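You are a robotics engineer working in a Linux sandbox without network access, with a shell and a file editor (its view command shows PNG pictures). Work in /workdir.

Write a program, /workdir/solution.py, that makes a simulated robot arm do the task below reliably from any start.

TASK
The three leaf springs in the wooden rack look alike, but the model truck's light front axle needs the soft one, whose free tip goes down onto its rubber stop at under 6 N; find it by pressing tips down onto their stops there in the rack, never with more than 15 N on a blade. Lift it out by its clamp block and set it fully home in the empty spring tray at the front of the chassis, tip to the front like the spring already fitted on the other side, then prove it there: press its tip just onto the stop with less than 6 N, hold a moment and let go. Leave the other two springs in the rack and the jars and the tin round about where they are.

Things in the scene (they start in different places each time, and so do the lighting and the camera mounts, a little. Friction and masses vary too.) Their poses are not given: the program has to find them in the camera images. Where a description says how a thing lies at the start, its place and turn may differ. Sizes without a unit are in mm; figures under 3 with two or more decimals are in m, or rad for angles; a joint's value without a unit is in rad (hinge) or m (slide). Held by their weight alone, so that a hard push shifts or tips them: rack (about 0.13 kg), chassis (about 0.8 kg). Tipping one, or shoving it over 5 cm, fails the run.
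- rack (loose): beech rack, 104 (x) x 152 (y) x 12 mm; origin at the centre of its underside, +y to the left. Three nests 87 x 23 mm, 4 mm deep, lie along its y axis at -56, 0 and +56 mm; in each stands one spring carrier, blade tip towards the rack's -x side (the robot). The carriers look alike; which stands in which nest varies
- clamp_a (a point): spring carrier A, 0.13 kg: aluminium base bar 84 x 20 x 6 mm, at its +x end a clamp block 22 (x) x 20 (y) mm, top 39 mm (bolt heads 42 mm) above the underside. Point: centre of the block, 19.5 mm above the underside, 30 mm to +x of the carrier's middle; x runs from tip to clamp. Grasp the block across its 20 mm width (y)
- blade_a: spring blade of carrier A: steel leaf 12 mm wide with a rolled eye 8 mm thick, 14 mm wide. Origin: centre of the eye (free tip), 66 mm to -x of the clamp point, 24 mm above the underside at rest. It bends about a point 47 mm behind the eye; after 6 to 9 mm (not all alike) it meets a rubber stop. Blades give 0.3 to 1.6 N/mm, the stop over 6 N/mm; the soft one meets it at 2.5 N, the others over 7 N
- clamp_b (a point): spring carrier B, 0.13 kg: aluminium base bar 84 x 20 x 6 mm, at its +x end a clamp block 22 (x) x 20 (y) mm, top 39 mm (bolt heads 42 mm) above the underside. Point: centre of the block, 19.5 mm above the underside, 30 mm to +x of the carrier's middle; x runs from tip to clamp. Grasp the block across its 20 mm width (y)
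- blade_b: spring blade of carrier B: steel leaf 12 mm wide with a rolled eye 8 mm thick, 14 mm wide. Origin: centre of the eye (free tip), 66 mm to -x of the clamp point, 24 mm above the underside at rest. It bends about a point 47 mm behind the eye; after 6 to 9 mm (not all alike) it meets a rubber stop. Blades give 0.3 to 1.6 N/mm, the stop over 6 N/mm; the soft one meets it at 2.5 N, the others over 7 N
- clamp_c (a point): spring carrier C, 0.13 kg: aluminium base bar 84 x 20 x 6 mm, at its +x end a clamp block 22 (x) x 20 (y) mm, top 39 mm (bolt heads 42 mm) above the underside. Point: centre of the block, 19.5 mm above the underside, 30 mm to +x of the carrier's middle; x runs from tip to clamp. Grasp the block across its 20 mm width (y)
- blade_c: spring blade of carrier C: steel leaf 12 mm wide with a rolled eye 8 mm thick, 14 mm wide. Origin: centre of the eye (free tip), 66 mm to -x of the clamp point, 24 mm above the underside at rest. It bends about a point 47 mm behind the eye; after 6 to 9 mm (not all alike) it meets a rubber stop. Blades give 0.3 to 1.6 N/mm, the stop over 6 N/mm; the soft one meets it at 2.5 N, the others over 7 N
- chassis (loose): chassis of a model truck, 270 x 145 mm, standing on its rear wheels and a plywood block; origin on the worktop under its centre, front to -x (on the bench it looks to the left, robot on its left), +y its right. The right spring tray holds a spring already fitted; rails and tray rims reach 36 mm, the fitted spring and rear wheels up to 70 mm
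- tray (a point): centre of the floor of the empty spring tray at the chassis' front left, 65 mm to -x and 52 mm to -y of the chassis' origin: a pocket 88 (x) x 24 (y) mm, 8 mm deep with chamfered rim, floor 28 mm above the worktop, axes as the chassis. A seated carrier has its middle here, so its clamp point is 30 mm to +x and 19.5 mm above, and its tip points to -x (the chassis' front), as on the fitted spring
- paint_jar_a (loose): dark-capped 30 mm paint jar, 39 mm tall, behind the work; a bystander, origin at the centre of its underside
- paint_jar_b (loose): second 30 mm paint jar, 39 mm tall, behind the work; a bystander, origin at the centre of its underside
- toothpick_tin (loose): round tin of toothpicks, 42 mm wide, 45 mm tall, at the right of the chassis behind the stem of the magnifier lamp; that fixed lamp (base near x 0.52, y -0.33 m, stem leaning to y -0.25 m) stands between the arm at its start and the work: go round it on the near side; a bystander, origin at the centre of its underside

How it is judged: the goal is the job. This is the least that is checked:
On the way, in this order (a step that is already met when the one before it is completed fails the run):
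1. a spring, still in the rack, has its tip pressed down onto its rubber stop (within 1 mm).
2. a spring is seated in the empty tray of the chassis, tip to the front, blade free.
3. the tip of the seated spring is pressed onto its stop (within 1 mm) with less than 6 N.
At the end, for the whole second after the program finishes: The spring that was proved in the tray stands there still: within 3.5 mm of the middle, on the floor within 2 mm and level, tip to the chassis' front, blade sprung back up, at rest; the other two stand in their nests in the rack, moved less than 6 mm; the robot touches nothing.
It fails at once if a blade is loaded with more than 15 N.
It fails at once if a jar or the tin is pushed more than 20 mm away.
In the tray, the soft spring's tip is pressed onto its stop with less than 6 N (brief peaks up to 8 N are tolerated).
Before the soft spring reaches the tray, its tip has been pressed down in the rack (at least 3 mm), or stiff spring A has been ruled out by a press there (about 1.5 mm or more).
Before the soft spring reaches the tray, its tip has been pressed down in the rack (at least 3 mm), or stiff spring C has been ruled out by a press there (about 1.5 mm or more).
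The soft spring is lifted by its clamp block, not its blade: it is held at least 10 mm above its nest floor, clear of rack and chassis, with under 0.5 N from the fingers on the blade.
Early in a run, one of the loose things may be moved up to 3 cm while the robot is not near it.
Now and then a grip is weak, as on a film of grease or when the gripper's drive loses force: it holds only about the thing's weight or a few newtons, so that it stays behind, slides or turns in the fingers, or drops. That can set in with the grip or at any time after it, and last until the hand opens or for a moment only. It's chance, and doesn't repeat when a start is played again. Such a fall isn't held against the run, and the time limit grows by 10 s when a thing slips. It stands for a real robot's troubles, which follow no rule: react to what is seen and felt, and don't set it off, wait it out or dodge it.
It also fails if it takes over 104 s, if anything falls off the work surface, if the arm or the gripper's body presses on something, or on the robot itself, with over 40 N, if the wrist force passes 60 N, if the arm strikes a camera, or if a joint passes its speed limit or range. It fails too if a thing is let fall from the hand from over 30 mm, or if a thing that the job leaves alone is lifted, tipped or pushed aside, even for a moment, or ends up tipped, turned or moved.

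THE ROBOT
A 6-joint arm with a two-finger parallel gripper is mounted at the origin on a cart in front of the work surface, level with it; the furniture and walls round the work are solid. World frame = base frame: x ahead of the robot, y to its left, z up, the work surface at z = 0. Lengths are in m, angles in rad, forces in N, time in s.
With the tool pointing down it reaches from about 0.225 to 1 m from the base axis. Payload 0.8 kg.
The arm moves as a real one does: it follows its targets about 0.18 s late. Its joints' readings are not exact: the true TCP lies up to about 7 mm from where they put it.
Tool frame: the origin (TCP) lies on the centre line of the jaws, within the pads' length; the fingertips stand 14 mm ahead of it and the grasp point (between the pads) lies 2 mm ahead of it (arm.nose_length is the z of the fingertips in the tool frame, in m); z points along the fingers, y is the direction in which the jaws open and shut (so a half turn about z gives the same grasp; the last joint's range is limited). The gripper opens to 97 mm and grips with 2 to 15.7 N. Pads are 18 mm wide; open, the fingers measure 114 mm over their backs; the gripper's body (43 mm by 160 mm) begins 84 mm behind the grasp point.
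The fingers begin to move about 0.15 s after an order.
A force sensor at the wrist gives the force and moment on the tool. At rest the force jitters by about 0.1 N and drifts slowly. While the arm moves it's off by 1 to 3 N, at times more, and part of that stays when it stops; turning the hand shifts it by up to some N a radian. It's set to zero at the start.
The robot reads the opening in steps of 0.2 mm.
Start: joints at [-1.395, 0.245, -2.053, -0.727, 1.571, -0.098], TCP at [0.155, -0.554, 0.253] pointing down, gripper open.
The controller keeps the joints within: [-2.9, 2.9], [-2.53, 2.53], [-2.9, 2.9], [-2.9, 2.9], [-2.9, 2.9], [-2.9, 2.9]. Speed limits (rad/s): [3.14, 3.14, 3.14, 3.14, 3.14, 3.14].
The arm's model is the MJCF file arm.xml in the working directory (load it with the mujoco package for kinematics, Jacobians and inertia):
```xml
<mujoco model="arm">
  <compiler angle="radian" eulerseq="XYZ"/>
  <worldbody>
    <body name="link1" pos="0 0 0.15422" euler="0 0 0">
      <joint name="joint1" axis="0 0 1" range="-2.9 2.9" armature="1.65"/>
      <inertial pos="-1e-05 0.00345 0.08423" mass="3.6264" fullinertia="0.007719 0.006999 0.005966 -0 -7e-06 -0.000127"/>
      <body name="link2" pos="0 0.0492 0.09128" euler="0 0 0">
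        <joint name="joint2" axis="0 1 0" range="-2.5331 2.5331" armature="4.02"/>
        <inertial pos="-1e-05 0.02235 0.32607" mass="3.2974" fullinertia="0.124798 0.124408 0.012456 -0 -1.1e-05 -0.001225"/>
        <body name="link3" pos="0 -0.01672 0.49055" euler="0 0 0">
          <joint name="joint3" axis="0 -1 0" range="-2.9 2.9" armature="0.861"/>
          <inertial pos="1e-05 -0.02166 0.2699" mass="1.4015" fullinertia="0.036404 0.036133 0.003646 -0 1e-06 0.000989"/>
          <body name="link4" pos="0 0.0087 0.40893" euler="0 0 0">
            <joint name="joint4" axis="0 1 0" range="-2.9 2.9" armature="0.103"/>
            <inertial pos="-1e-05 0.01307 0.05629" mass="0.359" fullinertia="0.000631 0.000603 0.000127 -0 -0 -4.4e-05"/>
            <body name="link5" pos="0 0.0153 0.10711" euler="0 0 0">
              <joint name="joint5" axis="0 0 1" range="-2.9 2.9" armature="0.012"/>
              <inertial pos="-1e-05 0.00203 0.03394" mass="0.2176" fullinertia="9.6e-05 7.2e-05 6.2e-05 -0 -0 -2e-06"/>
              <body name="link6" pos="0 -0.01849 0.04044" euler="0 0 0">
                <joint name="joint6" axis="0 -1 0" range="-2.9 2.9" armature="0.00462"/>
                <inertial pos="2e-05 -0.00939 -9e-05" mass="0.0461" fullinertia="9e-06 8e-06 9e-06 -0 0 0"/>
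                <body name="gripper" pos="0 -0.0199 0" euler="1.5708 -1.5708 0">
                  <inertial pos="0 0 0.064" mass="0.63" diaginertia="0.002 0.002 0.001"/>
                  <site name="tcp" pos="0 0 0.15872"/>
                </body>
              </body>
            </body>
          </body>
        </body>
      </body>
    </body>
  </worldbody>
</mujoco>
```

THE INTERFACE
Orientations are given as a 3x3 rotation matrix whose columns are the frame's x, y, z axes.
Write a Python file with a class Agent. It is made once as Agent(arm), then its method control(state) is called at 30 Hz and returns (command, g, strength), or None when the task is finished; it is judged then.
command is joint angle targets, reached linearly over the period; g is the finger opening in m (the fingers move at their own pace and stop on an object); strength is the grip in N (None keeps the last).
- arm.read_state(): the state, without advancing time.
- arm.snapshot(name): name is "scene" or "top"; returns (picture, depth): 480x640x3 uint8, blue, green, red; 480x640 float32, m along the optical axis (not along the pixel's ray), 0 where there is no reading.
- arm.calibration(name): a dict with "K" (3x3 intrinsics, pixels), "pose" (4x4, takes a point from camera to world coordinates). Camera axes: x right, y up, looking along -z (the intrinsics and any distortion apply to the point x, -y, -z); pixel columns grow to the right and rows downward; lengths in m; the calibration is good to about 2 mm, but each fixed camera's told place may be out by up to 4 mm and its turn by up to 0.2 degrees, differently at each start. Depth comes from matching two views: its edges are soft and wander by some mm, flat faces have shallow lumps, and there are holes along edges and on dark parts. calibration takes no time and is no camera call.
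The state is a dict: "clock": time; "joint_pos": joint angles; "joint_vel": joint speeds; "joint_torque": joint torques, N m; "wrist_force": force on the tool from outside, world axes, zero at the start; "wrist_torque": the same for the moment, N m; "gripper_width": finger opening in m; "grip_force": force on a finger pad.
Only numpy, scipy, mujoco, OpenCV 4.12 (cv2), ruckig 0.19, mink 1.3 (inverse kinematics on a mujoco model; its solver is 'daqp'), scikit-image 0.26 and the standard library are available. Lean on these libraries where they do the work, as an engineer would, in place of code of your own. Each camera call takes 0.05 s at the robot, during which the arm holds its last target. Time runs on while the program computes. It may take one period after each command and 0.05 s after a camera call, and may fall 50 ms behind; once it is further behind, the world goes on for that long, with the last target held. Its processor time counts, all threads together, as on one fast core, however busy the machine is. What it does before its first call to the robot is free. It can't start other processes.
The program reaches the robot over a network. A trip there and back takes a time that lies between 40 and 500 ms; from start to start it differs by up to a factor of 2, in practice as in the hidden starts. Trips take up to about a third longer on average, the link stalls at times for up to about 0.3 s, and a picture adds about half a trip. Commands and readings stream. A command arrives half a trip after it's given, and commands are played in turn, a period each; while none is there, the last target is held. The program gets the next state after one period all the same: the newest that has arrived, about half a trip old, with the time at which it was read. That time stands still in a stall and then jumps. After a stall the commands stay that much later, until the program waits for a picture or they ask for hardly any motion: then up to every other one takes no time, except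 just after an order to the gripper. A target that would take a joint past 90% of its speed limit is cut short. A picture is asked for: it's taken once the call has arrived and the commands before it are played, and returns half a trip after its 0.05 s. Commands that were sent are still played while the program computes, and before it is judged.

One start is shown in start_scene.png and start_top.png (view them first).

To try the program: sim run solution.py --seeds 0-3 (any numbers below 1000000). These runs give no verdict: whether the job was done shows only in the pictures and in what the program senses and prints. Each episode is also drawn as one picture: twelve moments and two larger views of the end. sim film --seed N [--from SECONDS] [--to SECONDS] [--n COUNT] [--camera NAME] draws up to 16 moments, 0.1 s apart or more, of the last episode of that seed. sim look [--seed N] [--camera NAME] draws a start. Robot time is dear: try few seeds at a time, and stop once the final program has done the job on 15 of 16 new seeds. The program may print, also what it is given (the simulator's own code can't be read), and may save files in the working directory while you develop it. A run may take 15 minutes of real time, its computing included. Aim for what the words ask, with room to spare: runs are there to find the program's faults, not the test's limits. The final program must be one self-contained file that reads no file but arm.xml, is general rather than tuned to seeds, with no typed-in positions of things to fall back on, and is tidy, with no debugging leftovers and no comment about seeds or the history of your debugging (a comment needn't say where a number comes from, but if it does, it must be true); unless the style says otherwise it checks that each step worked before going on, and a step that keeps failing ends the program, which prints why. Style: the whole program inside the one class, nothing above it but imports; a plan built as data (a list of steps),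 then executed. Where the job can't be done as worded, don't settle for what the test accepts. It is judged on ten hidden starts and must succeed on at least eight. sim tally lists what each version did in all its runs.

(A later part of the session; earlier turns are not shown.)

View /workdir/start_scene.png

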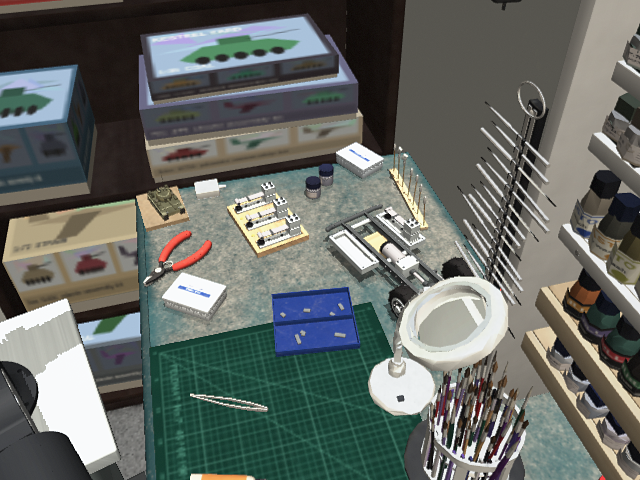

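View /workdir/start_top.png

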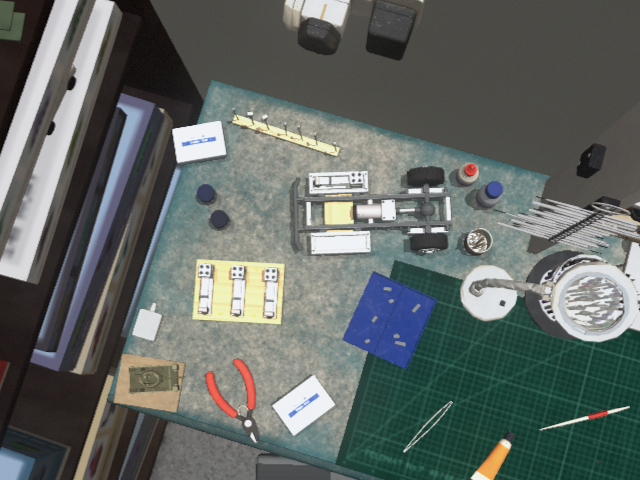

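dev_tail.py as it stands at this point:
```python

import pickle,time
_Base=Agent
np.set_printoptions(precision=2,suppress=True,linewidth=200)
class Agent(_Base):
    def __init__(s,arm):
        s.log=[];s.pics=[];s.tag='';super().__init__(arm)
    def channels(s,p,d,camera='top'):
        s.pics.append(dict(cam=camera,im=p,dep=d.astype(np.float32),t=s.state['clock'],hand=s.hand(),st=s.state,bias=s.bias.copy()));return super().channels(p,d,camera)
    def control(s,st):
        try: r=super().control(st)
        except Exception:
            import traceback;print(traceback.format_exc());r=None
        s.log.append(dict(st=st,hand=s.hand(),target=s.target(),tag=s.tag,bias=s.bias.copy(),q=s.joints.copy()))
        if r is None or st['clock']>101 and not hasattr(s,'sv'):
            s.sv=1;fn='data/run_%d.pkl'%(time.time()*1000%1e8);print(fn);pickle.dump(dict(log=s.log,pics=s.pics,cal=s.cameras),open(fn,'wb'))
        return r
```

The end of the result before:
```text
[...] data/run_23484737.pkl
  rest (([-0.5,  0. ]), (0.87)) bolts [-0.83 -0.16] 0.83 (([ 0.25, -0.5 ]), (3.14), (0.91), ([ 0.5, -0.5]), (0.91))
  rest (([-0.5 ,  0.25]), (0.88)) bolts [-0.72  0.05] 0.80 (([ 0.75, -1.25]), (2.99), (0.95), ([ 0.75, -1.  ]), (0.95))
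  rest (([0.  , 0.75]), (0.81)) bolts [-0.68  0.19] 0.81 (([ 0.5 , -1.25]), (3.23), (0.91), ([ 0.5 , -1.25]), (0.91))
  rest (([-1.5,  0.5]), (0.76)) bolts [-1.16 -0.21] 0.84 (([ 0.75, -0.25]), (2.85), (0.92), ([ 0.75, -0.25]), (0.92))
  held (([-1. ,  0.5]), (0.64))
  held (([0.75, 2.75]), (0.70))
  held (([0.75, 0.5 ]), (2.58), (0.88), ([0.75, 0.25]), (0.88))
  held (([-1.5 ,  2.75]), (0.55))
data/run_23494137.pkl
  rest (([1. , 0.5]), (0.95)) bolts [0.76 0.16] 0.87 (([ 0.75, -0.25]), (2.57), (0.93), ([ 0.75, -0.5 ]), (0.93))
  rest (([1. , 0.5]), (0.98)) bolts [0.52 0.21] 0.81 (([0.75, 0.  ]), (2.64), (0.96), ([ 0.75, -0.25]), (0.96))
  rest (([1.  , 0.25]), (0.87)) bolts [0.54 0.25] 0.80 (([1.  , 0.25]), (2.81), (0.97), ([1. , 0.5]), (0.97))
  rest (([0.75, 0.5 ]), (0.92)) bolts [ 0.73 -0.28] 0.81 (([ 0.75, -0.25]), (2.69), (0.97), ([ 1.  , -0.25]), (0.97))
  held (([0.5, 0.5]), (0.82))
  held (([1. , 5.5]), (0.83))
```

```bash
cd /workdir; cat > solution.py <<'E'
import cv2
import mink
import mujoco
import numpy as np
import ruckig
from scipy import ndimage, optimize
from scipy.spatial.transform import Rotation


class Agent:
    """Finds the soft leaf spring by feel, seats it in the chassis' empty tray and proves it there.

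    A pose is (x, y, z, yaw) in the world as the top camera sees it. The hand points down and its pose
    is that of the point between the fingertips; a carrier's is that of the middle of its underside.
    Actions are generators that yield once a control period and raise Trouble if their check fails.
    """

    class Trouble(Exception):
        """A step did not work."""

    DT = 1 / 30
    MM = 1e-3
    TRIES = 4

    # Rack, chassis and carrier, each in its own frame.
    NESTS = [(0., -.056, .008), (0., 0., .008), (0., .056, .008)]
    TRAY = (-.065, -.052, .028)
    FITTED = (-.065, .052, .028)
    BOLTS = np.array([.030, 0., .041])      # middle of the four bolt heads
    CLIP = np.array([-.0143, 0., .026])     # dark clip across the blade
    STOP = np.array([-.036, 0., .010])      # black rubber stop
    TOE = np.array([-.042, 0., 0.])         # tip end of the underside
    GRIP = np.array([.029, 0., .012])       # fingertips when holding the block
    PIVOT = np.array([.029, 0., .026])      # what a carrier turns about in a weak grip
    PRESS = np.array([-.038, 0., .028])     # fingertips when touching the eye

    # Rough top views, in mm: x from, x to, y from, y to, height; then brightness.
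    RACK_VIEW = [(-52, 52, -76, 76, 12, .6)] + [
        part for y in (-56, 0, 56) for part in
        ((-42, 19, y - 8, y + 8, 33, 1.), (19, 41, y - 10, y + 10, 47, .8))]
    CHASSIS_VIEW = [
        (-140, 125, -28, -20, 36, 0.), (-140, 125, 20, 28, 36, 0.), (-142, -134, -62, 62, 30, 0.),
        (-90, -40, -20, 20, 28, .7), (-38, 30, -14, 14, 48, .8),
        (-115, -15, -70, -34, 33, 1.), (-115, -15, 34, 70, 36, .9), (-105, -24, 43, 61, 60, .8),
        (55, 117, -72, -42, 62, -.6), (55, 117, 42, 72, 62, -.6)]

    # The hand: the bright plate on its body, and how it is used.
    PLATE_SIZE = (.0392, .1492)
    PLATE_HEIGHT = .159                     # above the TCP
    STRENGTH = 15.7
    SHOULDER_PLAY = .007                    # rad of target that joint 2's friction absorbs on reversing
    LOOKOUT = np.array([.33, -.10, .16, 0.])    # on the lamp's near side, out of the top camera's way
    HOVER = .055                            # fingertips above a carrier's underside, clear of its bolts
    CARRY = .095                            # fingertips above the bench, with room for a drooping load

    def __init__(self, arm):
        self.arm = arm
        self.model = mujoco.MjModel.from_xml_path("arm.xml")
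        self.data = mujoco.MjData(self.model)
        self.ik_config = mink.Configuration(self.model)
        self.ik_task = mink.FrameTask("tcp", "site", position_cost=1., orientation_cost=1.)
        self.cameras = {name: arm.calibration(name) for name in ("top", "scene")}
        self.state = arm.read_state()
        self.stale = 0                      # periods since the last fresh state
        self.joints = np.array(self.state["joint_pos"])
        self.opening = 0.
        self.bias = np.zeros(4)             # true hand pose less the one from the joint readings
        self.scene_shift = np.zeros(2)      # scene camera's error in pixels
        self.rack = self.chassis = self.spring = self.seat_pose = None
        self.stiff_nests, self.soft_nest, self.soft_travel = [], None, None
        self.droop = 0.
        self.astray = False                 # the soft spring stands elsewhere than in its nest

        # name, action, remedy if it fails, step to go on with after the remedy
        plan = [
            ("go round the lamp", self.stand_back, None, None),
            ("find the rack", self.find_rack, self.stand_back, "find the rack"),
            ("find the soft spring", self.find_soft_spring, self.stand_back, "find the rack"),
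            ("find the tray", self.find_tray, self.stand_back, "find the tray"),
            ("locate the spring", self.locate_spring, self.stand_back, "find the tray"),
            ("grasp", self.grasp, self.start_over, "find the tray"),
            ("lift", self.lift, self.start_over, "find the tray"),
            ("carry", self.carry, self.start_over, "find the tray"),
            ("seat", self.seat, self.start_over, "find the tray"),
            ("check the seat", self.check_seat, self.start_over, "find the tray"),
            ("prove", self.prove, self.stand_back, "check the seat"),
            ("withdraw", self.stand_back, None, None),
            ("inspect", self.inspect, None, None),
        ]
        self.runner = self.execute(plan)

    def control(self, state):
        self.stale = self.stale + 1 if state["clock"] <= self.state["clock"] else 0
        self.state = state
        try:
            next(self.runner)
        except StopIteration:
            return None
        return self.joints.copy(), self.opening, self.STRENGTH

    def execute(self, plan):
        """Runs the steps in turn; an action may return the name of the step to go on with."""
        names = [step[0] for step in plan]
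        failures = dict.fromkeys(names, 0)
        index = 0
        while index < len(plan):
            name, action, remedy, resume = plan[index]
            try:
                onward = yield from action()
                index = names.index(onward) if onward else index + 1
            except self.Trouble as trouble:
                failures[name] += 1
                self.say(f"'{name}' failed: {trouble}")
                if remedy:
                    yield from remedy()
                if not remedy or failures[name] == self.TRIES:
                    self.say(f"giving up at '{name}': {trouble}")
                    return
                index = names.index(resume)
        self.say("done")

    def say(self, text):
        print(f"{self.state['clock']:5.1f} s  {text}")

    def require(self, condition, reason):
        if not condition:
            raise self.Trouble(reason)

    # ------------------------------------------------------------------ steps

    def stand_back(self):
        here = self.target()
        if here[2] < self.CARRY:
            yield from self.move([here[0], here[1], self.CARRY, here[3]])
        yield from self.move(self.LOOKOUT)
        yield from self.settle()

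    def start_over(self):
        """Sets down whatever is in the hand, lets go and stands back."""
        if self.holding():
            yield from self.lower(self.GRIP[2] - .004, lambda z: .015, 5.)
        if self.opening == 0:
            yield from self.let_go()
        yield from self.stand_back()

    def find_rack(self):
        yield
        self.rack = self.see_rack(self.look())

    def find_soft_spring(self):
        for nest in self.NESTS:
            if nest in self.stiff_nests:
                continue
            carrier = self.shifted(self.rack, *nest)
            hover = self.shifted(carrier, self.PRESS[0], 0., self.HOVER)
            yield from self.move(hover)
            view = yield from self.sight_hand(turn=True)
            carrier, score = self.fit_bolts(view, carrier)
            self.require(score > .75, "no carrier where the rack was seen")
            felt = yield from self.press(carrier, leeway=.003 if self.stiff_nests else .009, travel=.0062,
                                         creep=.001, hold=.4, limit=10.5)
            self.bias[2] -= felt["height"]
            yield from self.move(hover)
            if felt["on_stop"] and felt["blade_force"] < 6:
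                self.soft_nest, self.soft_travel = nest, felt["travel"]
                yield from self.settle()
                return
            self.require(felt["peak"] > 6, "the blade gave way but met no stop")
            self.stiff_nests.append(nest)
        self.stiff_nests = []
        raise self.Trouble("none of the springs is soft")

    def find_tray(self):
        yield
        view = self.look()
        rough, _ = self.search(view, self.CHASSIS_VIEW, .036, np.radians(np.arange(-135, -44, 4)))
        self.chassis, share = self.fit_chassis(view, rough)
        self.require(share > .55, "the chassis is not to be seen")

    def locate_spring(self):
        """The soft spring is in its nest, unless it has slipped from the hand since."""
        yield
        view = self.look()
        if self.spring is not None:
            self.rack = self.see_rack(view)
        home, score = self.fit_bolts(view, self.shifted(self.rack, *self.soft_nest), reach=.003)
        if self.spring is None:
            if score < .75:
                self.spring = home
            self.require(score >= .75, "the soft spring is not to be seen in its nest")
            self.spring = home
            return None
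        self.astray = not self.stands_in(view, self.shifted(self.rack, *self.soft_nest))
        self.spring = self.see_stray(view, self.look("scene")) if self.astray else home
        tray = self.shifted(self.chassis, *self.TRAY)
        if self.astray and self.stands_in(view, tray) and abs(self.spring[2] - tray[2]) < .003:
            return "check the seat"

    def grasp(self):
        grip = self.shifted(self.spring, *self.GRIP)
        self.opening = .038 if self.astray else .032
        hover = self.above(grip, self.HOVER - self.GRIP[2])
        if self.astray:
            yield from self.move([hover[0], hover[1], max(hover[2], self.CARRY), hover[3]])
        else:
            yield from self.move(hover)
        yield from self.sight_hand()
        if self.astray:
            yield from self.move(self.above(grip, .034))
            yield from self.settle()
            if (yield from self.lower(grip[2], lambda z: .012, 3.)):
                yield from self.rise(.002)
            self.require(self.hand()[2] < grip[2] + .016, "no room for the fingers beside the block")
        else:
            yield from self.move(grip, speed=.1, acceleration=.5)
        yield from self.settle()
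        self.opening = 0.
        yield from self.until(lambda: self.state["grip_force"] > 1 and self.state["gripper_width"] < .024, 1.5)
        yield from self.wait(.15)
        self.require(self.holding(), "the fingers did not close on the block")

    def lift(self):
        """Raises the carrier a little and checks by its rubber stop that all of it came along."""
        stop = self.place(self.spring, self.STOP)
        view, before = self.look("scene"), self.hand()
        shift, score = self.fit_stop(view, stop, reach=7)
        if score > .35 and not self.astray:
            self.scene_shift += shift
            shift = np.zeros(2)
        self.require(self.firm(), "the grip is weak")
        yield from self.rise(.010)
        yield from self.settle()
        if score > .35:
            view = self.look("scene")
            lifted, _ = self.fit_stop(view, stop + (self.hand() - before)[:3], reach=7)
            self.require(np.linalg.norm(lifted - shift) < 1.6, "the carrier slipped in the fingers")
        self.require(self.firm(), "the grip is weak")

    def carry(self):
        """Brings the carrier over the tray and measures how it sits in the hand."""
        tray = self.shifted(self.chassis, *self.TRAY)
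        here = self.target()
        yield from self.move([here[0], here[1], self.CARRY, here[3]], speed=.2, acceleration=.7)
        self.require(self.holding(), "the carrier fell")
        # Stopping short leaves a last move that is long enough to free every joint from its friction.
        over = self.shifted(tray, self.GRIP[0] - .006, -.010)
        yield from self.move([over[0], over[1], self.CARRY, over[3]], speed=.3, acceleration=.7)
        view = yield from self.sight_hand()
        self.require(self.holding(), "the carrier fell")
        held = self.shifted(self.hand(), *-self.GRIP)
        self.droop = self.see_droop(self.look("scene"), held)
        slide, score = self.fit_clip(view, self.shifted(held, *self.drooped(self.CLIP, self.droop) - self.CLIP))
        self.seat_pose = self.shifted(tray, *self.GRIP)
        if score > .7 and abs(self.droop) < .25:
            self.seat_pose = self.shifted(self.seat_pose, *-slide)
        self.say(f"over the tray: droop {np.degrees(self.droop):.0f} deg, "
                 f"off by {np.round(slide / self.MM, 1)} mm in the hand (match {score:.2f})")

    def seat(self):
        """Lowers the carrier until the floor pushes back; a drooping one is rolled level over its toe."""
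        floor = self.seat_pose[2]

        def toe_on_floor(droop, inset):
            return self.shifted(self.seat_pose, *self.TOE - self.drooped(self.TOE, droop) + [inset, 0, 0])

        if self.droop > .15:
            start = toe_on_floor(self.droop, .012 * self.droop)
            yield from self.move(start + [0, 0, .012, 0], speed=.1, acceleration=.5)
            for droop in np.arange(self.droop, .1, -.2 * self.DT):
                gap = .012 * max(0., 1 - (self.droop - droop) / .1)
                self.joints = self.inverse(toe_on_floor(droop, .012 * droop) + [0, 0, gap, 0])
                yield
            yield from self.move(self.above(self.seat_pose, .007), speed=.03)
        else:
            yield from self.move(self.above(self.seat_pose, .013 + .07 * max(self.droop, 0.)),
                                 speed=.15, acceleration=.6)
        yield from self.settle()
        self.require(self.holding(), "the carrier fell")
        touched = yield from self.lower(floor - .006, lambda z: .008 if z > floor + .002 else .003, 5.)
        self.say(f"set down {(self.hand()[2] - floor) / self.MM:+.1f} mm from the floor's expected height")
        self.require(touched, "the tray's floor was not felt")
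        yield from self.let_go()

    def check_seat(self):
        tray = self.shifted(self.chassis, *self.TRAY)
        hover = self.shifted(tray, self.PRESS[0], 0., self.HOVER)
        if np.linalg.norm((hover - self.target())[:2]) > .1:
            yield from self.move([hover[0], hover[1], self.CARRY, hover[3]])
        yield from self.move(hover)
        self.opening = 0.
        view = yield from self.sight_hand()
        self.spring, score = self.fit_bolts(view, tray)
        self.require(score > .75 and self.near(self.spring, tray, .003), "the carrier is not in the tray")
        yield from self.until(lambda: self.state["gripper_width"] < .001, 1.)

    def prove(self):
        felt = yield from self.press(self.spring, leeway=.0035, travel=self.soft_travel,
                                     creep=.0004, hold=1.2, limit=4.5)
        self.require(felt["on_stop"], "the tip did not reach its stop")
        self.require(felt["peak"] < 6, "the tip was pressed too hard")

    def inspect(self):
        yield
        view = self.look()
        self.chassis, _ = self.fit_chassis(view, self.chassis)
        self.require(self.stands_in(view, self.shifted(self.chassis, *self.TRAY)), "the spring has left the tray")
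        for nest in self.NESTS:
            self.require(nest == self.soft_nest or self.stands_in(view, self.shifted(self.rack, *nest), .006),
                         "one of the other springs has moved")

    # ------------------------------------------------------------------ touch

    def holding(self):
        return abs(self.state["gripper_width"] - .020) < .003 and self.opening == 0

    def firm(self):
        return self.holding() and self.state["grip_force"] > .8 * self.STRENGTH

    def let_go(self):
        """Opens the fingers and takes them up clear of the block."""
        self.opening = .030
        yield from self.until(lambda: self.state["gripper_width"] > .028, 1.5)
        yield from self.rise(.004)
        yield from self.move(self.target() + [0, 0, .036, 0], speed=.2, acceleration=.7)

    def tare(self):
        readings = []
        for _ in range(5):
            yield
            readings.append(self.state["wrist_force"][2])
        return np.mean(readings)

    def lower(self, bottom, speed, limit):
        """Goes down at speed(height) until the wrist feels `limit` newtons; False if it gets to `bottom` first."""
        zero = yield from self.tare()
        while self.hand()[2] > bottom + .0005:
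            if self.state["wrist_force"][2] - zero > limit:
                return True
            height = self.target()[2]
            if self.stale < 2 and height > bottom - .003:
                self.joints += self.downward(self.joints) * speed(height) * self.DT
            yield
        return False

    def press(self, carrier, leeway, travel, creep, hold, limit):
        """Presses a blade's tip onto its stop with the shut fingertips, holds, lets go; returns what was felt.

        The eye is expected within `leeway` of its place and the stop no sooner than `travel` below it.
        The two pads share the load and read it more cleanly than the wrist, which serves as a backstop.
        The stop shows as a load above the straight line of the blade alone.
        """
        eye = self.shifted(carrier, *self.PRESS)
        yield from self.move(self.above(eye - [0, 0, .004, 0], leeway + .004), speed=.15, acceleration=.6)
        yield from self.settle()
        zero = yield from self.tare()
        curve, contact, rate, on_stop, fault = [], None, None, False, None
        while not (on_stop or fault):
            height, load = self.hand()[2], 2 * self.state["grip_force"]
            if load > .1 and (contact is None or contact - height < .0045):
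                curve.append((height, load))
                contact = curve[0][0]
                if contact - height > .002:
                    slope, intercept = np.polyfit(*np.transpose(curve), 1)
                    rate, contact = -slope, -intercept / slope
            elif rate and load > rate * (contact - height) + .5:
                on_stop = True
            if max(load, self.state["wrist_force"][2] - zero - 1.5) > limit:
                fault = None if rate else "the fingers met something hard"
                break
            if abs((contact or min(height, eye[2])) - eye[2]) > leeway or height < eye[2] - leeway - .011:
                fault = "the blade's tip is not where it should be"
            to_go = np.inf if contact is None else travel - .0007 - (contact - self.target()[2])
            if self.stale < 2 and not (on_stop or fault):
                self.joints += self.downward(self.joints) * np.clip(4 * to_go, creep, .005) * self.DT
            yield
        peak = load
        for _ in range(0 if fault else round(hold / self.DT)):
            yield
            peak = max(peak, 2 * self.state["grip_force"])
            if peak > limit + .8:
                break
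        yield from self.rise(.012)
        self.require(not fault, fault)
        felt = {"height": contact - eye[2], "travel": contact - height, "blade_force": rate * (contact - height),
                "on_stop": on_stop, "peak": peak}
        self.say(f"blade of {rate * self.MM:.2f} N/mm, {'on' if on_stop else 'short of'} its stop after "
                 f"{felt['travel'] / self.MM:.1f} mm and {felt['blade_force']:.1f} N, held with {peak:.1f} N")
        return felt

    # ------------------------------------------------------------------ motion

    def forward(self, joints):
        self.data.qpos[:] = joints
        mujoco.mj_kinematics(self.model, self.data)
        axes = self.data.site("tcp").xmat.reshape(3, 3)
        position = self.data.site("tcp").xpos + self.arm.nose_length * axes[:, 2]
        return np.append(position, np.arctan2(axes[1, 0], axes[0, 0])) + self.bias

    def inverse(self, pose, rounds=3):
        x, y, z, yaw = pose - self.bias
        rotation = mink.SO3.from_z_radians(yaw) @ mink.SO3.from_x_radians(np.pi)
        self.ik_task.set_target(mink.SE3.from_rotation_and_translation(
            rotation, np.array([x, y, z + self.arm.nose_length])))
        self.ik_config.update(self.joints)
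        for _ in range(rounds):
            step = mink.solve_ik(self.ik_config, [self.ik_task], 1., "daqp", damping=1e-8)
            self.ik_config.integrate_inplace(step / max(1., np.abs(step).max() / .4), 1.)
        return self.ik_config.q.copy()

    def hand(self):
        return self.forward(self.state["joint_pos"])

    def target(self):
        return self.forward(self.joints)

    def downward(self, joints):
        """Joint change per metre of descent on joints 2 and 4 alone, since the others would stick and jump."""
        change = np.array([0., 1., 0., -1., 0., 0.]) * 1e-3
        return change / (self.forward(joints) - self.forward(joints + change))[2]

    def above(self, pose, height):
        """The pose from which such a descent of `height` ends at `pose`."""
        joints = self.inverse(pose, rounds=10)
        return self.forward(joints - self.downward(joints) * height)

    def rise(self, height):
        """Backs off upward. Joint 2 goes first, or the quicker wrist would push the fingertips down."""
        play = np.array([0., self.SHOULDER_PLAY, 0., 0., 0., 0.])
        self.joints -= play
        yield from self.wait(.2)
        steps = max(4, round(height / .025 / self.DT))
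        for _ in range(steps):
            self.joints += (play - self.downward(self.joints) * height) / steps
            yield

    def move(self, goal, speed=.45, acceleration=1.):
        request = ruckig.InputParameter(4)
        request.current_position, request.target_position = list(self.target()), list(goal)
        request.max_velocity = [speed] * 3 + [1.6]
        request.max_acceleration = [acceleration] * 3 + [4.]
        request.max_jerk = [8 * acceleration] * 3 + [30.]
        request.synchronization = ruckig.Synchronization.Phase
        path = ruckig.Trajectory(4)
        ruckig.Ruckig(4).calculate(request, path)
        for t in np.arange(self.DT, path.duration + self.DT, self.DT):
            self.joints = self.inverse(np.array(path.at_time(min(t, path.duration))[0]))
            yield

    def wait(self, seconds):
        yield from self.until(lambda: False, seconds)

    def until(self, condition, seconds):
        for _ in range(round(seconds / self.DT)):
            if condition():
                return
            yield

    def settle(self):
        recent = []

        def still():
            if not self.stale:
                recent.append(self.hand())
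            return (len(recent) >= 4 and np.ptp(recent[-4:], axis=0)[:3].max() < .0002
                    and (np.abs(recent[-1] - self.target()) < [.0015, .0015, .0015, .005]).all())

        yield from self.until(still, 1.5)

    def sight_hand(self, turn=False):
        """Corrects the hand's pose by the plate on its body; returns the top view."""
        yield from self.settle()
        view, believed = self.look(), self.hand()
        seen, share = self.fit_plate(view, believed, turn)
        self.require(share > .6, "the hand is not to be seen")
        self.bias += seen - believed
        return view

    # ------------------------------------------------------------------ geometry

    @staticmethod
    def place(pose, points):
        """Points of a level thing with the given pose, in the world."""
        c, s = np.cos(pose[3]), np.sin(pose[3])
        return np.asarray(points) @ np.array([[c, s, 0], [-s, c, 0], [0, 0, 1]]) + pose[:3]

    def shifted(self, pose, x=0., y=0., z=0.):
        return np.append(self.place(pose, [x, y, z]), pose[3])

    def near(self, pose, socket, tolerance):
        """Whether a pose is within the tolerance of another along both of the latter's level axes."""
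        return np.abs(self.place([0, 0, 0, -socket[3]], pose[:3] - socket[:3])[:2]).max() <= tolerance

    def drooped(self, point, droop):
        """Where a point of the held carrier goes when its tip sinks by an angle."""
        return self.PIVOT + Rotation.from_euler("y", -droop).apply(point - self.PIVOT)

    @staticmethod
    def outline(centre, length, width):
        """Points on a level rectangle's sides, and their outward normals."""
        points, normals = [], []
        for normal, across, along in (([1, 0, 0], length, width), ([-1, 0, 0], length, width),
                                      ([0, 1, 0], width, length), ([0, -1, 0], width, length)):
            steps = np.linspace(-along / 2 + .003, along / 2 - .003, int(along / .002))
            points.append(np.multiply(normal, across / 2) + centre + np.outer(steps, np.cross([0, 0, 1], normal)))
            normals.append(np.tile(normal, (len(steps), 1)))
        return np.vstack(points), np.vstack(normals)

    @staticmethod
    def lattice(reach, step):
        line = np.arange(-reach, reach + step / 2, step)
        return np.stack(np.meshgrid(line, line), axis=-1).reshape(-1, 2)

    # ------------------------------------------------------------------ vision

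    def look(self, camera="top"):
        picture, depth = self.arm.snapshot(camera)
        self.state = self.arm.read_state()
        return self.channels(picture, depth, camera)

    def channels(self, picture, depth, camera):
        """Brightness and height above the bench of every pixel."""
        K, pose = self.cameras[camera]["K"], self.cameras[camera]["pose"]
        rows, columns = np.ogrid[:depth.shape[0], :depth.shape[1]]
        depth = np.where(depth == 0, cv2.dilate(depth, np.ones((7, 7))), depth)
        climb = pose[2, 0] * (columns - K[0, 2]) / K[0, 0] - pose[2, 1] * (rows - K[1, 2]) / K[1, 1] - pose[2, 2]
        return {"grey": cv2.cvtColor(picture, cv2.COLOR_BGR2GRAY).astype(np.float32),
                "height": (pose[2, 3] + depth * climb).astype(np.float32)}

    def project(self, points, camera):
        K, pose = self.cameras[camera]["K"], self.cameras[camera]["pose"]
        local = (points - pose[:3, 3]) @ pose[:3, :3] * [1, -1, -1]
        pixels = local[..., :2] / local[..., 2:] * [K[0, 0], K[1, 1]] + K[:2, 2]
        return pixels + self.scene_shift if camera == "scene" else pixels

    @staticmethod
    def read(image, pixels):
        return ndimage.map_coordinates(image, [pixels[..., 1], pixels[..., 0]], order=1, mode="nearest")

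    def sample(self, image, points, camera="top"):
        return self.read(image, self.project(points, camera))

    def search(self, view, parts, level, yaws):
        """Rough pose of a thing anywhere on the bench, from heights and brightness, and the match score."""
        cell = .003
        xs, ys = np.arange(.2, .95, cell), np.arange(-.4, .45, cell)
        grid = np.stack(np.broadcast_arrays(xs[None], ys[:, None], level), axis=-1)
        maps = [np.clip(self.sample(view["height"], grid), -.01, .08), self.sample(view["grey"], grid)]
        half = int((np.abs(np.array(parts)[:, :4]).max() * self.MM + .03) / cell)
        u, v = np.meshgrid(*[np.arange(-half, half + 1) * cell / self.MM] * 2)
        best, best_score = None, -1
        for yaw in yaws:
            x, y = np.cos(yaw) * u + np.sin(yaw) * v, np.cos(yaw) * v - np.sin(yaw) * u
            template = np.zeros(u.shape + (2,), np.float32)
            for x0, x1, y0, y1, *looks in parts:
                template[(x >= x0) & (x <= x1) & (y >= y0) & (y <= y1)] = looks
            scores = sum(cv2.matchTemplate(maps[i], cv2.GaussianBlur(template[..., i], None, blur),
                                           cv2.TM_CCOEFF_NORMED) for i, blur in enumerate((1.5, .7))) / 2
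            _, score, _, (column, row) = cv2.minMaxLoc(scores)
            if score > best_score:
                best, best_score = np.array([xs[column + half], ys[row + half], 0., yaw]), score
        return best, best_score

    def fit_edges(self, view, pose, points, normals, reach, turn):
        """Pose at which the given edges, bright inside, lie on those in the top view, and the share found."""
        step = .00025
        rows = np.arange(len(points))
        levers = np.column_stack([normals[:, :2], np.cross(points, normals)[:, 2] * (turn > 0)])

        def contrast(offsets):
            across = self.place(pose, points[:, None] + offsets[:, None] * normals[:, None])
            return -ndimage.gaussian_filter1d(self.sample(view["grey"], across), 3, axis=1, order=1) * (.003 / step)

        def moved(change):
            return self.shifted(pose, change[0], change[1]) + [0, 0, 0, change[2]]

        offsets = np.arange(-1.5 * reach - .006, 1.5 * reach + .006, step)
        turns = np.linspace(-turn, turn, 1 + 2 * round(turn / .012))
        trials = np.vstack([np.insert(self.lattice(reach, .001), 2, angle, axis=1) for angle in turns])
        columns = np.clip(((trials @ levers.T - offsets[0]) / step).round().astype(int), 0, len(offsets) - 1)
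        pose = moved(trials[np.tanh(contrast(offsets) / 100)[rows, columns].sum(axis=1).argmax()])
        offsets, window = np.arange(-.0045, .0046, step), slice(10, -10)
        for _ in range(3):
            strength = contrast(offsets)[:, window]
            peak = strength.argmax(axis=1)
            gaps = offsets[window][peak]
            found = (strength[rows, peak] > 25) & (peak > 0) & (peak < strength.shape[1] - 1)
            if found.sum() < 10:
                return pose, 0.
            pose = moved(optimize.least_squares(
                lambda change: (levers[found] @ change - gaps[found]) / self.MM, np.zeros(3),
                lambda change: levers[found] / self.MM, loss="soft_l1", f_scale=.4).x)
        return pose, np.mean(found & (np.abs(gaps) < .0012))

    def see_rack(self, view):
        rough, _ = self.search(view, self.RACK_VIEW, .025, np.radians(np.arange(-45, 46, 4)))
        rack, share = self.fit_edges(view, rough, *self.outline([0, 0, .012], .104, .152), .008, .06)
        self.require(share > .55, "the rack is not to be seen")
        return rack

    def fit_chassis(self, view, pose):
        rims = [self.outline([x, y, .036], .100, .036) for x, y, _ in (self.TRAY, self.FITTED)]
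        return self.fit_edges(view, pose, *map(np.vstack, zip(*rims)), .008, .06)

    def fit_plate(self, view, pose, turn):
        points, normals = self.outline([0, 0, self.PLATE_HEIGHT + self.arm.nose_length], *self.PLATE_SIZE)
        outward = pose[:2] / np.linalg.norm(pose[:2])
        spread = (self.place(pose, points) - pose[:3])[:, :2]
        beside_wrist = (spread @ outward > .045) | (np.abs(spread @ [-outward[1], outward[0]]) > .04)
        return self.fit_edges(view, pose, points[beside_wrist], normals[beside_wrist], .018, .012 * turn)

    def match_bolts(self, view, yaw, centres, camera="top"):
        """How well four dark bolt heads round each of the given world points match the picture."""
        x, y = np.mgrid[-9:10, -8:9].reshape(2, -1)
        pattern = -np.exp(-((np.abs(x) - 5.4) ** 2 + (np.abs(y) - 5.) ** 2) / 7.)
        pattern -= pattern.mean()
        spread = self.place([0, 0, 0, yaw], np.column_stack([x, y, 0 * x]) * self.MM)
        patches = self.sample(view["grey"], centres[:, None] + spread, camera)
        patches -= patches.mean(axis=1, keepdims=True)
        return patches @ pattern / (np.linalg.norm(patches, axis=1) + 20) / np.linalg.norm(pattern)

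    def fit_bolts(self, view, carrier, reach=.004, camera="top"):
        """The carrier's pose, slid until its bolt heads match the picture, and the match score."""
        for span, step in ((reach, .001), (.001, .0002)):
            slides = np.insert(self.lattice(span, step), 2, 0., axis=1)
            scores = self.match_bolts(view, carrier[3], self.place(carrier, self.BOLTS + slides), camera)
            carrier = self.shifted(carrier, *slides[scores.argmax()])
        return carrier, scores.max()

    def fit_clip(self, view, carrier, reach=.006, step=.0003):
        """How far the clip on the blade lies from its place, in the carrier's axes, and the match score."""
        y, x = np.mgrid[-10:11, -7:8]
        pattern = -np.exp(-x ** 2 / 5.) * (np.abs(y) <= 7)
        pattern -= pattern.mean(axis=1, keepdims=True)
        slides = self.lattice(reach, step)
        points = (self.CLIP + np.stack([x, y, 0 * x], axis=-1) * self.MM
                  + np.insert(slides, 2, 0., axis=1)[:, None, None])
        patches = np.log(self.sample(view["grey"], self.place(carrier, points)) + 15)
        patches -= patches.mean(axis=2, keepdims=True)
        responses = (patches * pattern).sum(axis=(1, 2)) / np.linalg.norm(pattern)
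        scores = responses / (np.linalg.norm(patches, axis=(1, 2)) + .2)
        return slides[scores.argmax()], scores.max()

    def fit_stop(self, view, point, reach):
        """How many pixels the darkest spot near a point lies from it in the scene view, and how dark it is."""
        if "spots" not in view:
            level = np.log(view["grey"] + 15)
            view["spots"] = cv2.GaussianBlur(level, None, 4.5) - cv2.GaussianBlur(level, None, 1.8)
        shifts = self.lattice(reach, .25)
        scores = self.read(view["spots"], self.project(point, "scene") + shifts)
        return shifts[scores.argmax()], scores.max()

    def see_droop(self, view, held):
        """The angle by which the held carrier's tip has sunk, from its rubber stop; small ones are likelier."""
        droops = np.arange(-.2, 1., .015)
        fits = [self.fit_stop(view, self.place(held, self.drooped(self.STOP, droop)), reach=1.5) for droop in droops]
        scores = np.array([score - .02 * np.linalg.norm(shift) for shift, score in fits]) - .15 * np.abs(droops)
        return droops[scores.argmax()] if scores.max() > .2 else 0.

    def stands_in(self, view, socket, tolerance=.003):
        """Whether a carrier stands upright and the right way round in a nest or tray."""
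        carrier, bolts_score = self.fit_bolts(view, socket, reach=tolerance + .001)
        slide, clip_score = self.fit_clip(view, socket, reach=tolerance + .001)
        return (bolts_score > .75 and clip_score > .6
                and self.near(carrier, socket, tolerance) and np.abs(slide).max() <= tolerance)

    def see_stray(self, top, scene):
        """Pose of the soft spring standing anywhere about the work: bolts for its place, clip for its heading."""
        fitted, _ = self.fit_bolts(top, self.shifted(self.chassis, *self.FITTED))
        seen, score = self.fit_bolts(scene, fitted, reach=.010, camera="scene")
        if score > .6:
            self.scene_shift += np.subtract(*[self.project(self.place(pose, self.BOLTS), "scene")
                                              for pose in (seen, fitted)])
        others = [fitted] + [self.shifted(self.rack, *nest) for nest in self.NESTS if nest != self.soft_nest]
        lens = self.cameras["top"]["pose"][:3, 3]

        def at_height(point, height):
            return lens + np.multiply.outer((height - lens[2]) / (point[2] - lens[2]), point - lens)

        middle = (self.shifted(self.rack, *self.soft_nest) + self.shifted(self.chassis, *self.TRAY))[:2] / 2
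        grid = np.insert(middle + self.lattice(.2, .001), 2, .055, axis=1).reshape(401, 401, 3)
        picture = self.sample(top["grey"], grid)
        v, u = np.mgrid[-9:10, -9:10]
        scores, turns = [], np.radians(np.arange(0, 90, 10))
        for turn in turns:
            x, y = np.cos(turn) * u + np.sin(turn) * v, np.cos(turn) * v - np.sin(turn) * u
            template = -np.exp(-((np.abs(x) - 5.2) ** 2 + (np.abs(y) - 5.2) ** 2) / 7.).astype(np.float32)
            scores.append(np.pad(cv2.matchTemplate(picture, template, cv2.TM_CCOEFF_NORMED), 9))
        allowed = self.sample(top["height"], grid) > .015
        for other in others:
            allowed &= np.linalg.norm(grid - at_height(self.place(other, self.BOLTS), .055), axis=-1) > .016
        scores = np.array(scores) * allowed
        turn, row, column = np.unravel_index(scores.argmax(), scores.shape)
        self.require(scores.max() > .6, "the soft spring is nowhere to be seen upright")

        ray = at_height(grid[row, column], self.BOLTS[2] + np.arange(-.002, .045, .001))
        sideways = np.outer(np.arange(-2, 3) * .0008, self.cameras["scene"]["pose"][:3, 0])
        matches = np.max([self.match_bolts(scene, turns[turn], ray + slack, "scene") for slack in sideways], axis=0)
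        if matches.max() > .5:
            bolts = ray[matches.argmax()]
        else:
            bolts = at_height(grid[row, column], max(self.BOLTS[2], self.sample(top["height"], ray[:1])[0]))

        def carrier_at(yaw):
            return self.shifted(np.append(bolts, (yaw + np.pi) % (2 * np.pi) - np.pi), *-self.BOLTS)

        yaws = (turns[turn] + np.arange(4)[:, None] * np.pi / 2 + [-.2, 0, .2]).ravel()
        fits = [self.fit_clip(top, carrier_at(yaw), step=.0006) for yaw in yaws]
        best = np.argmax([score for _, score in fits])
        self.require(fits[best][1] > .6, "the soft spring's blade is not to be seen")
        carrier, _ = self.fit_bolts(top, carrier_at(yaws[best] - fits[best][0][1] / (self.BOLTS - self.CLIP)[0]), .001)
        self.say(f"the soft spring stands at {np.round(carrier, 3)}")
        return carrier
E
cat > dev_tail.py <<'E'

import pickle,time
_Base=Agent
np.set_printoptions(precision=2,suppress=True,linewidth=200)
class Agent(_Base):
    def __init__(s,arm):
        s.log=[];s.pics=[];s.tag='';super().__init__(arm)
    def channels(s,p,d,camera='top'):
        s.pics.append(dict(cam=camera,im=p,dep=d.astype(np.float32),t=s.state['clock'],hand=s.hand(),st=s.state,bias=s.bias.copy(),shift=s.scene_shift.copy(),rack=s.rack,chassis=s.chassis,spring=s.spring,soft=s.soft_nest));return super().channels(p,d,camera)
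    def press(s,*a,**k):
        s.tag='press'
        try: r=yield from super().press(*a,**k)
        finally: s.tag=''
        print('        eye height %.1f'%(r['height']*1e3));return r
    def lower(s,*a,**k):
        s.tag='press';r=yield from super().lower(*a,**k);s.tag='';return r
    def stands_in(s,view,socket,tolerance=.003):
        c,b=s.fit_bolts(view,socket,tolerance+.001);sl,cs=s.fit_clip(view,socket,tolerance+.001)
        print('        stands_in',s.place([0,0,0,-socket[3]],c[:3]-socket[:3])[:2]*1e3,'%.2f'%b,sl*1e3,'%.2f'%cs);return super().stands_in(view,socket,tolerance)
    def control(s,st):
        try: r=super().control(st)
        except Exception:
            import traceback;print(traceback.format_exc());r=None
        if r is not None and hasattr(s,'inject'): r=s.inject(r)
        s.log.append(dict(st=st,hand=s.hand(),target=s.target(),tag=s.tag,bias=s.bias.copy(),q=s.joints.copy()))
        if r is None or st['clock']>101 and not hasattr(s,'sv'):
            s.sv=1;fn='data/run_%d.pkl'%(time.time()*1000%1e8);print(fn);pickle.dump(dict(log=s.log,pics=s.pics,cal=s.cameras),open(fn,'wb'))
        return r
E
mkdir -p old; mv data/run_* old/; cat solution.py dev_tail.py > dev.py; sim run dev.py --seeds 2-5; python pl.py data/run_*
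```

View /workdir/pics/a.png

```text
seed 2: ran (44.65 s, 0.62 s of it while the program computed)
  peaks (forces smoothed over 0.04 s; joint_speed as a share of its limit): {'wrist_N': 7.74, 'joint_speed': 0.73}
  printed:
     13.2 s  blade of 0.32 N/mm, on its stop after 7.5 mm and 2.4 N, held with 4.9 N
            eye height -1.4
     23.6 s  over the tray: droop -0 deg, off by [-2.4  1.5] mm in the hand (match 0.83)
     28.1 s  set down -1.1 mm from the floor's expected height
     39.7 s  blade of 0.32 N/mm, on its stop after 7.5 mm and 2.4 N, held with 4.0 N
            eye height -1.4
            stands_in [-0.2  0.8] 0.92 [-0.4  0.2] 0.89
            stands_in [-0.2 -0.2] 0.92 [-0.4  1.1] 0.89
            stands_in [ 0.  -0.4] 0.91 [0.5 0.2] 0.90
     42.9 s  done
    data/run_23844418.pkl
seed 3: ran (51.87 s, 0.67 s of it while the program computed)
  peaks (forces smoothed over 0.04 s; joint_speed as a share of its limit): {'wrist_N': 11.57, 'joint_speed': 0.71}
  printed:
     13.3 s  blade of 1.42 N/mm, on its stop after 6.8 mm and 9.7 N, held with 11.3 N
            eye height -1.9
     21.8 s  blade of 0.32 N/mm, on its stop after 7.5 mm and 2.4 N, held with 5.2 N
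            eye height -0.0
     31.7 s  over the tray: droop 7 deg, off by [-2.4  1.8] mm in the hand (match 0.79)
     35.8 s  set down +1.8 mm from the floor's expected height
     46.9 s  blade of 0.32 N/mm, on its stop after 7.5 mm and 2.4 N, held with 5.7 N
            eye height -1.0
            stands_in [ 0.2 -0.2] 0.94 [0.5 0.2] 0.81
            stands_in [-1.  0.] 0.95 [-1.  -0.4] 0.87
            stands_in [-0.6 -0.2] 0.91 [-0.7 -0.7] 0.86
     50.1 s  done
    data/run_23849177.pkl
seed 4: ran (43.18 s, 0.61 s of it while the program computed)
  peaks (forces smoothed over 0.04 s; joint_speed as a share of its limit): {'wrist_N': 7.16, 'joint_speed': 0.72}
  printed:
     13.1 s  blade of 0.32 N/mm, on its stop after 7.5 mm and 2.4 N, held with 5.2 N
            eye height -1.7
     23.2 s  over the tray: droop -1 deg, off by [-1.2  0.9] mm in the hand (match 0.88)
     27.5 s  set down -0.7 mm from the floor's expected height
     38.2 s  blade of 0.32 N/mm, on its stop after 7.5 mm and 2.4 N, held with 4.4 N
            eye height -1.0
            stands_in [-0.4  1.6] 0.95 [-0.1  1.7] 0.88
            stands_in [ 0.6 -0.4] 0.95 [0.8 0.8] 0.87
            stands_in [ 0.2 -0.8] 0.95 [ 0.5 -0.7] 0.87
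     41.4 s  done
    data/run_23845617.pkl
seed 5: ran (62.64 s, 0.62 s of it while the program computed)
  peaks (forces smoothed over 0.04 s; joint_speed as a share of its limit): {'wrist_N': 11.7, 'joint_speed': 0.7}
  printed:
     14.5 s  blade of 0.91 N/mm, on its stop after 8.7 mm and 8.0 N, held with 10.4 N
            eye height -1.5
     23.7 s  blade of 1.42 N/mm, on its stop after 6.8 mm and 9.7 N, held with 11.5 N
            eye height -0.1
     32.6 s  blade of 0.32 N/mm, on its stop after 7.5 mm and 2.4 N, held with 5.3 N
            eye height -0.2
     42.9 s  over the tray: droop -4 deg, off by [-2.1  0.6] mm in the hand (match 0.88)
     46.9 s  set down -0.3 mm from the floor's expected height
     57.6 s  blade of 0.32 N/mm, on its stop after 7.5 mm and 2.4 N, held with 4.4 N
            eye height -0.7
            stands_in [0.4 1.4] 0.95 [0.5 1.1] 0.90
            stands_in [-1.2  1. ] 0.95 [-1.   1.1] 0.85
            stands_in [-1.4  1. ] 0.95 [-1.3  0.5] 0.86
     60.9 s  done
    data/run_23855101.pkl
seed 2 drawn, picture: /workdir/pics/film_18_2.png
seed 3 drawn, picture: /workdir/pics/film_18_3.png
seed 4 drawn, picture: /workdir/pics/film_18_4.png
seed 5 drawn, picture: /workdir/pics/film_18_5.png
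4 run
```

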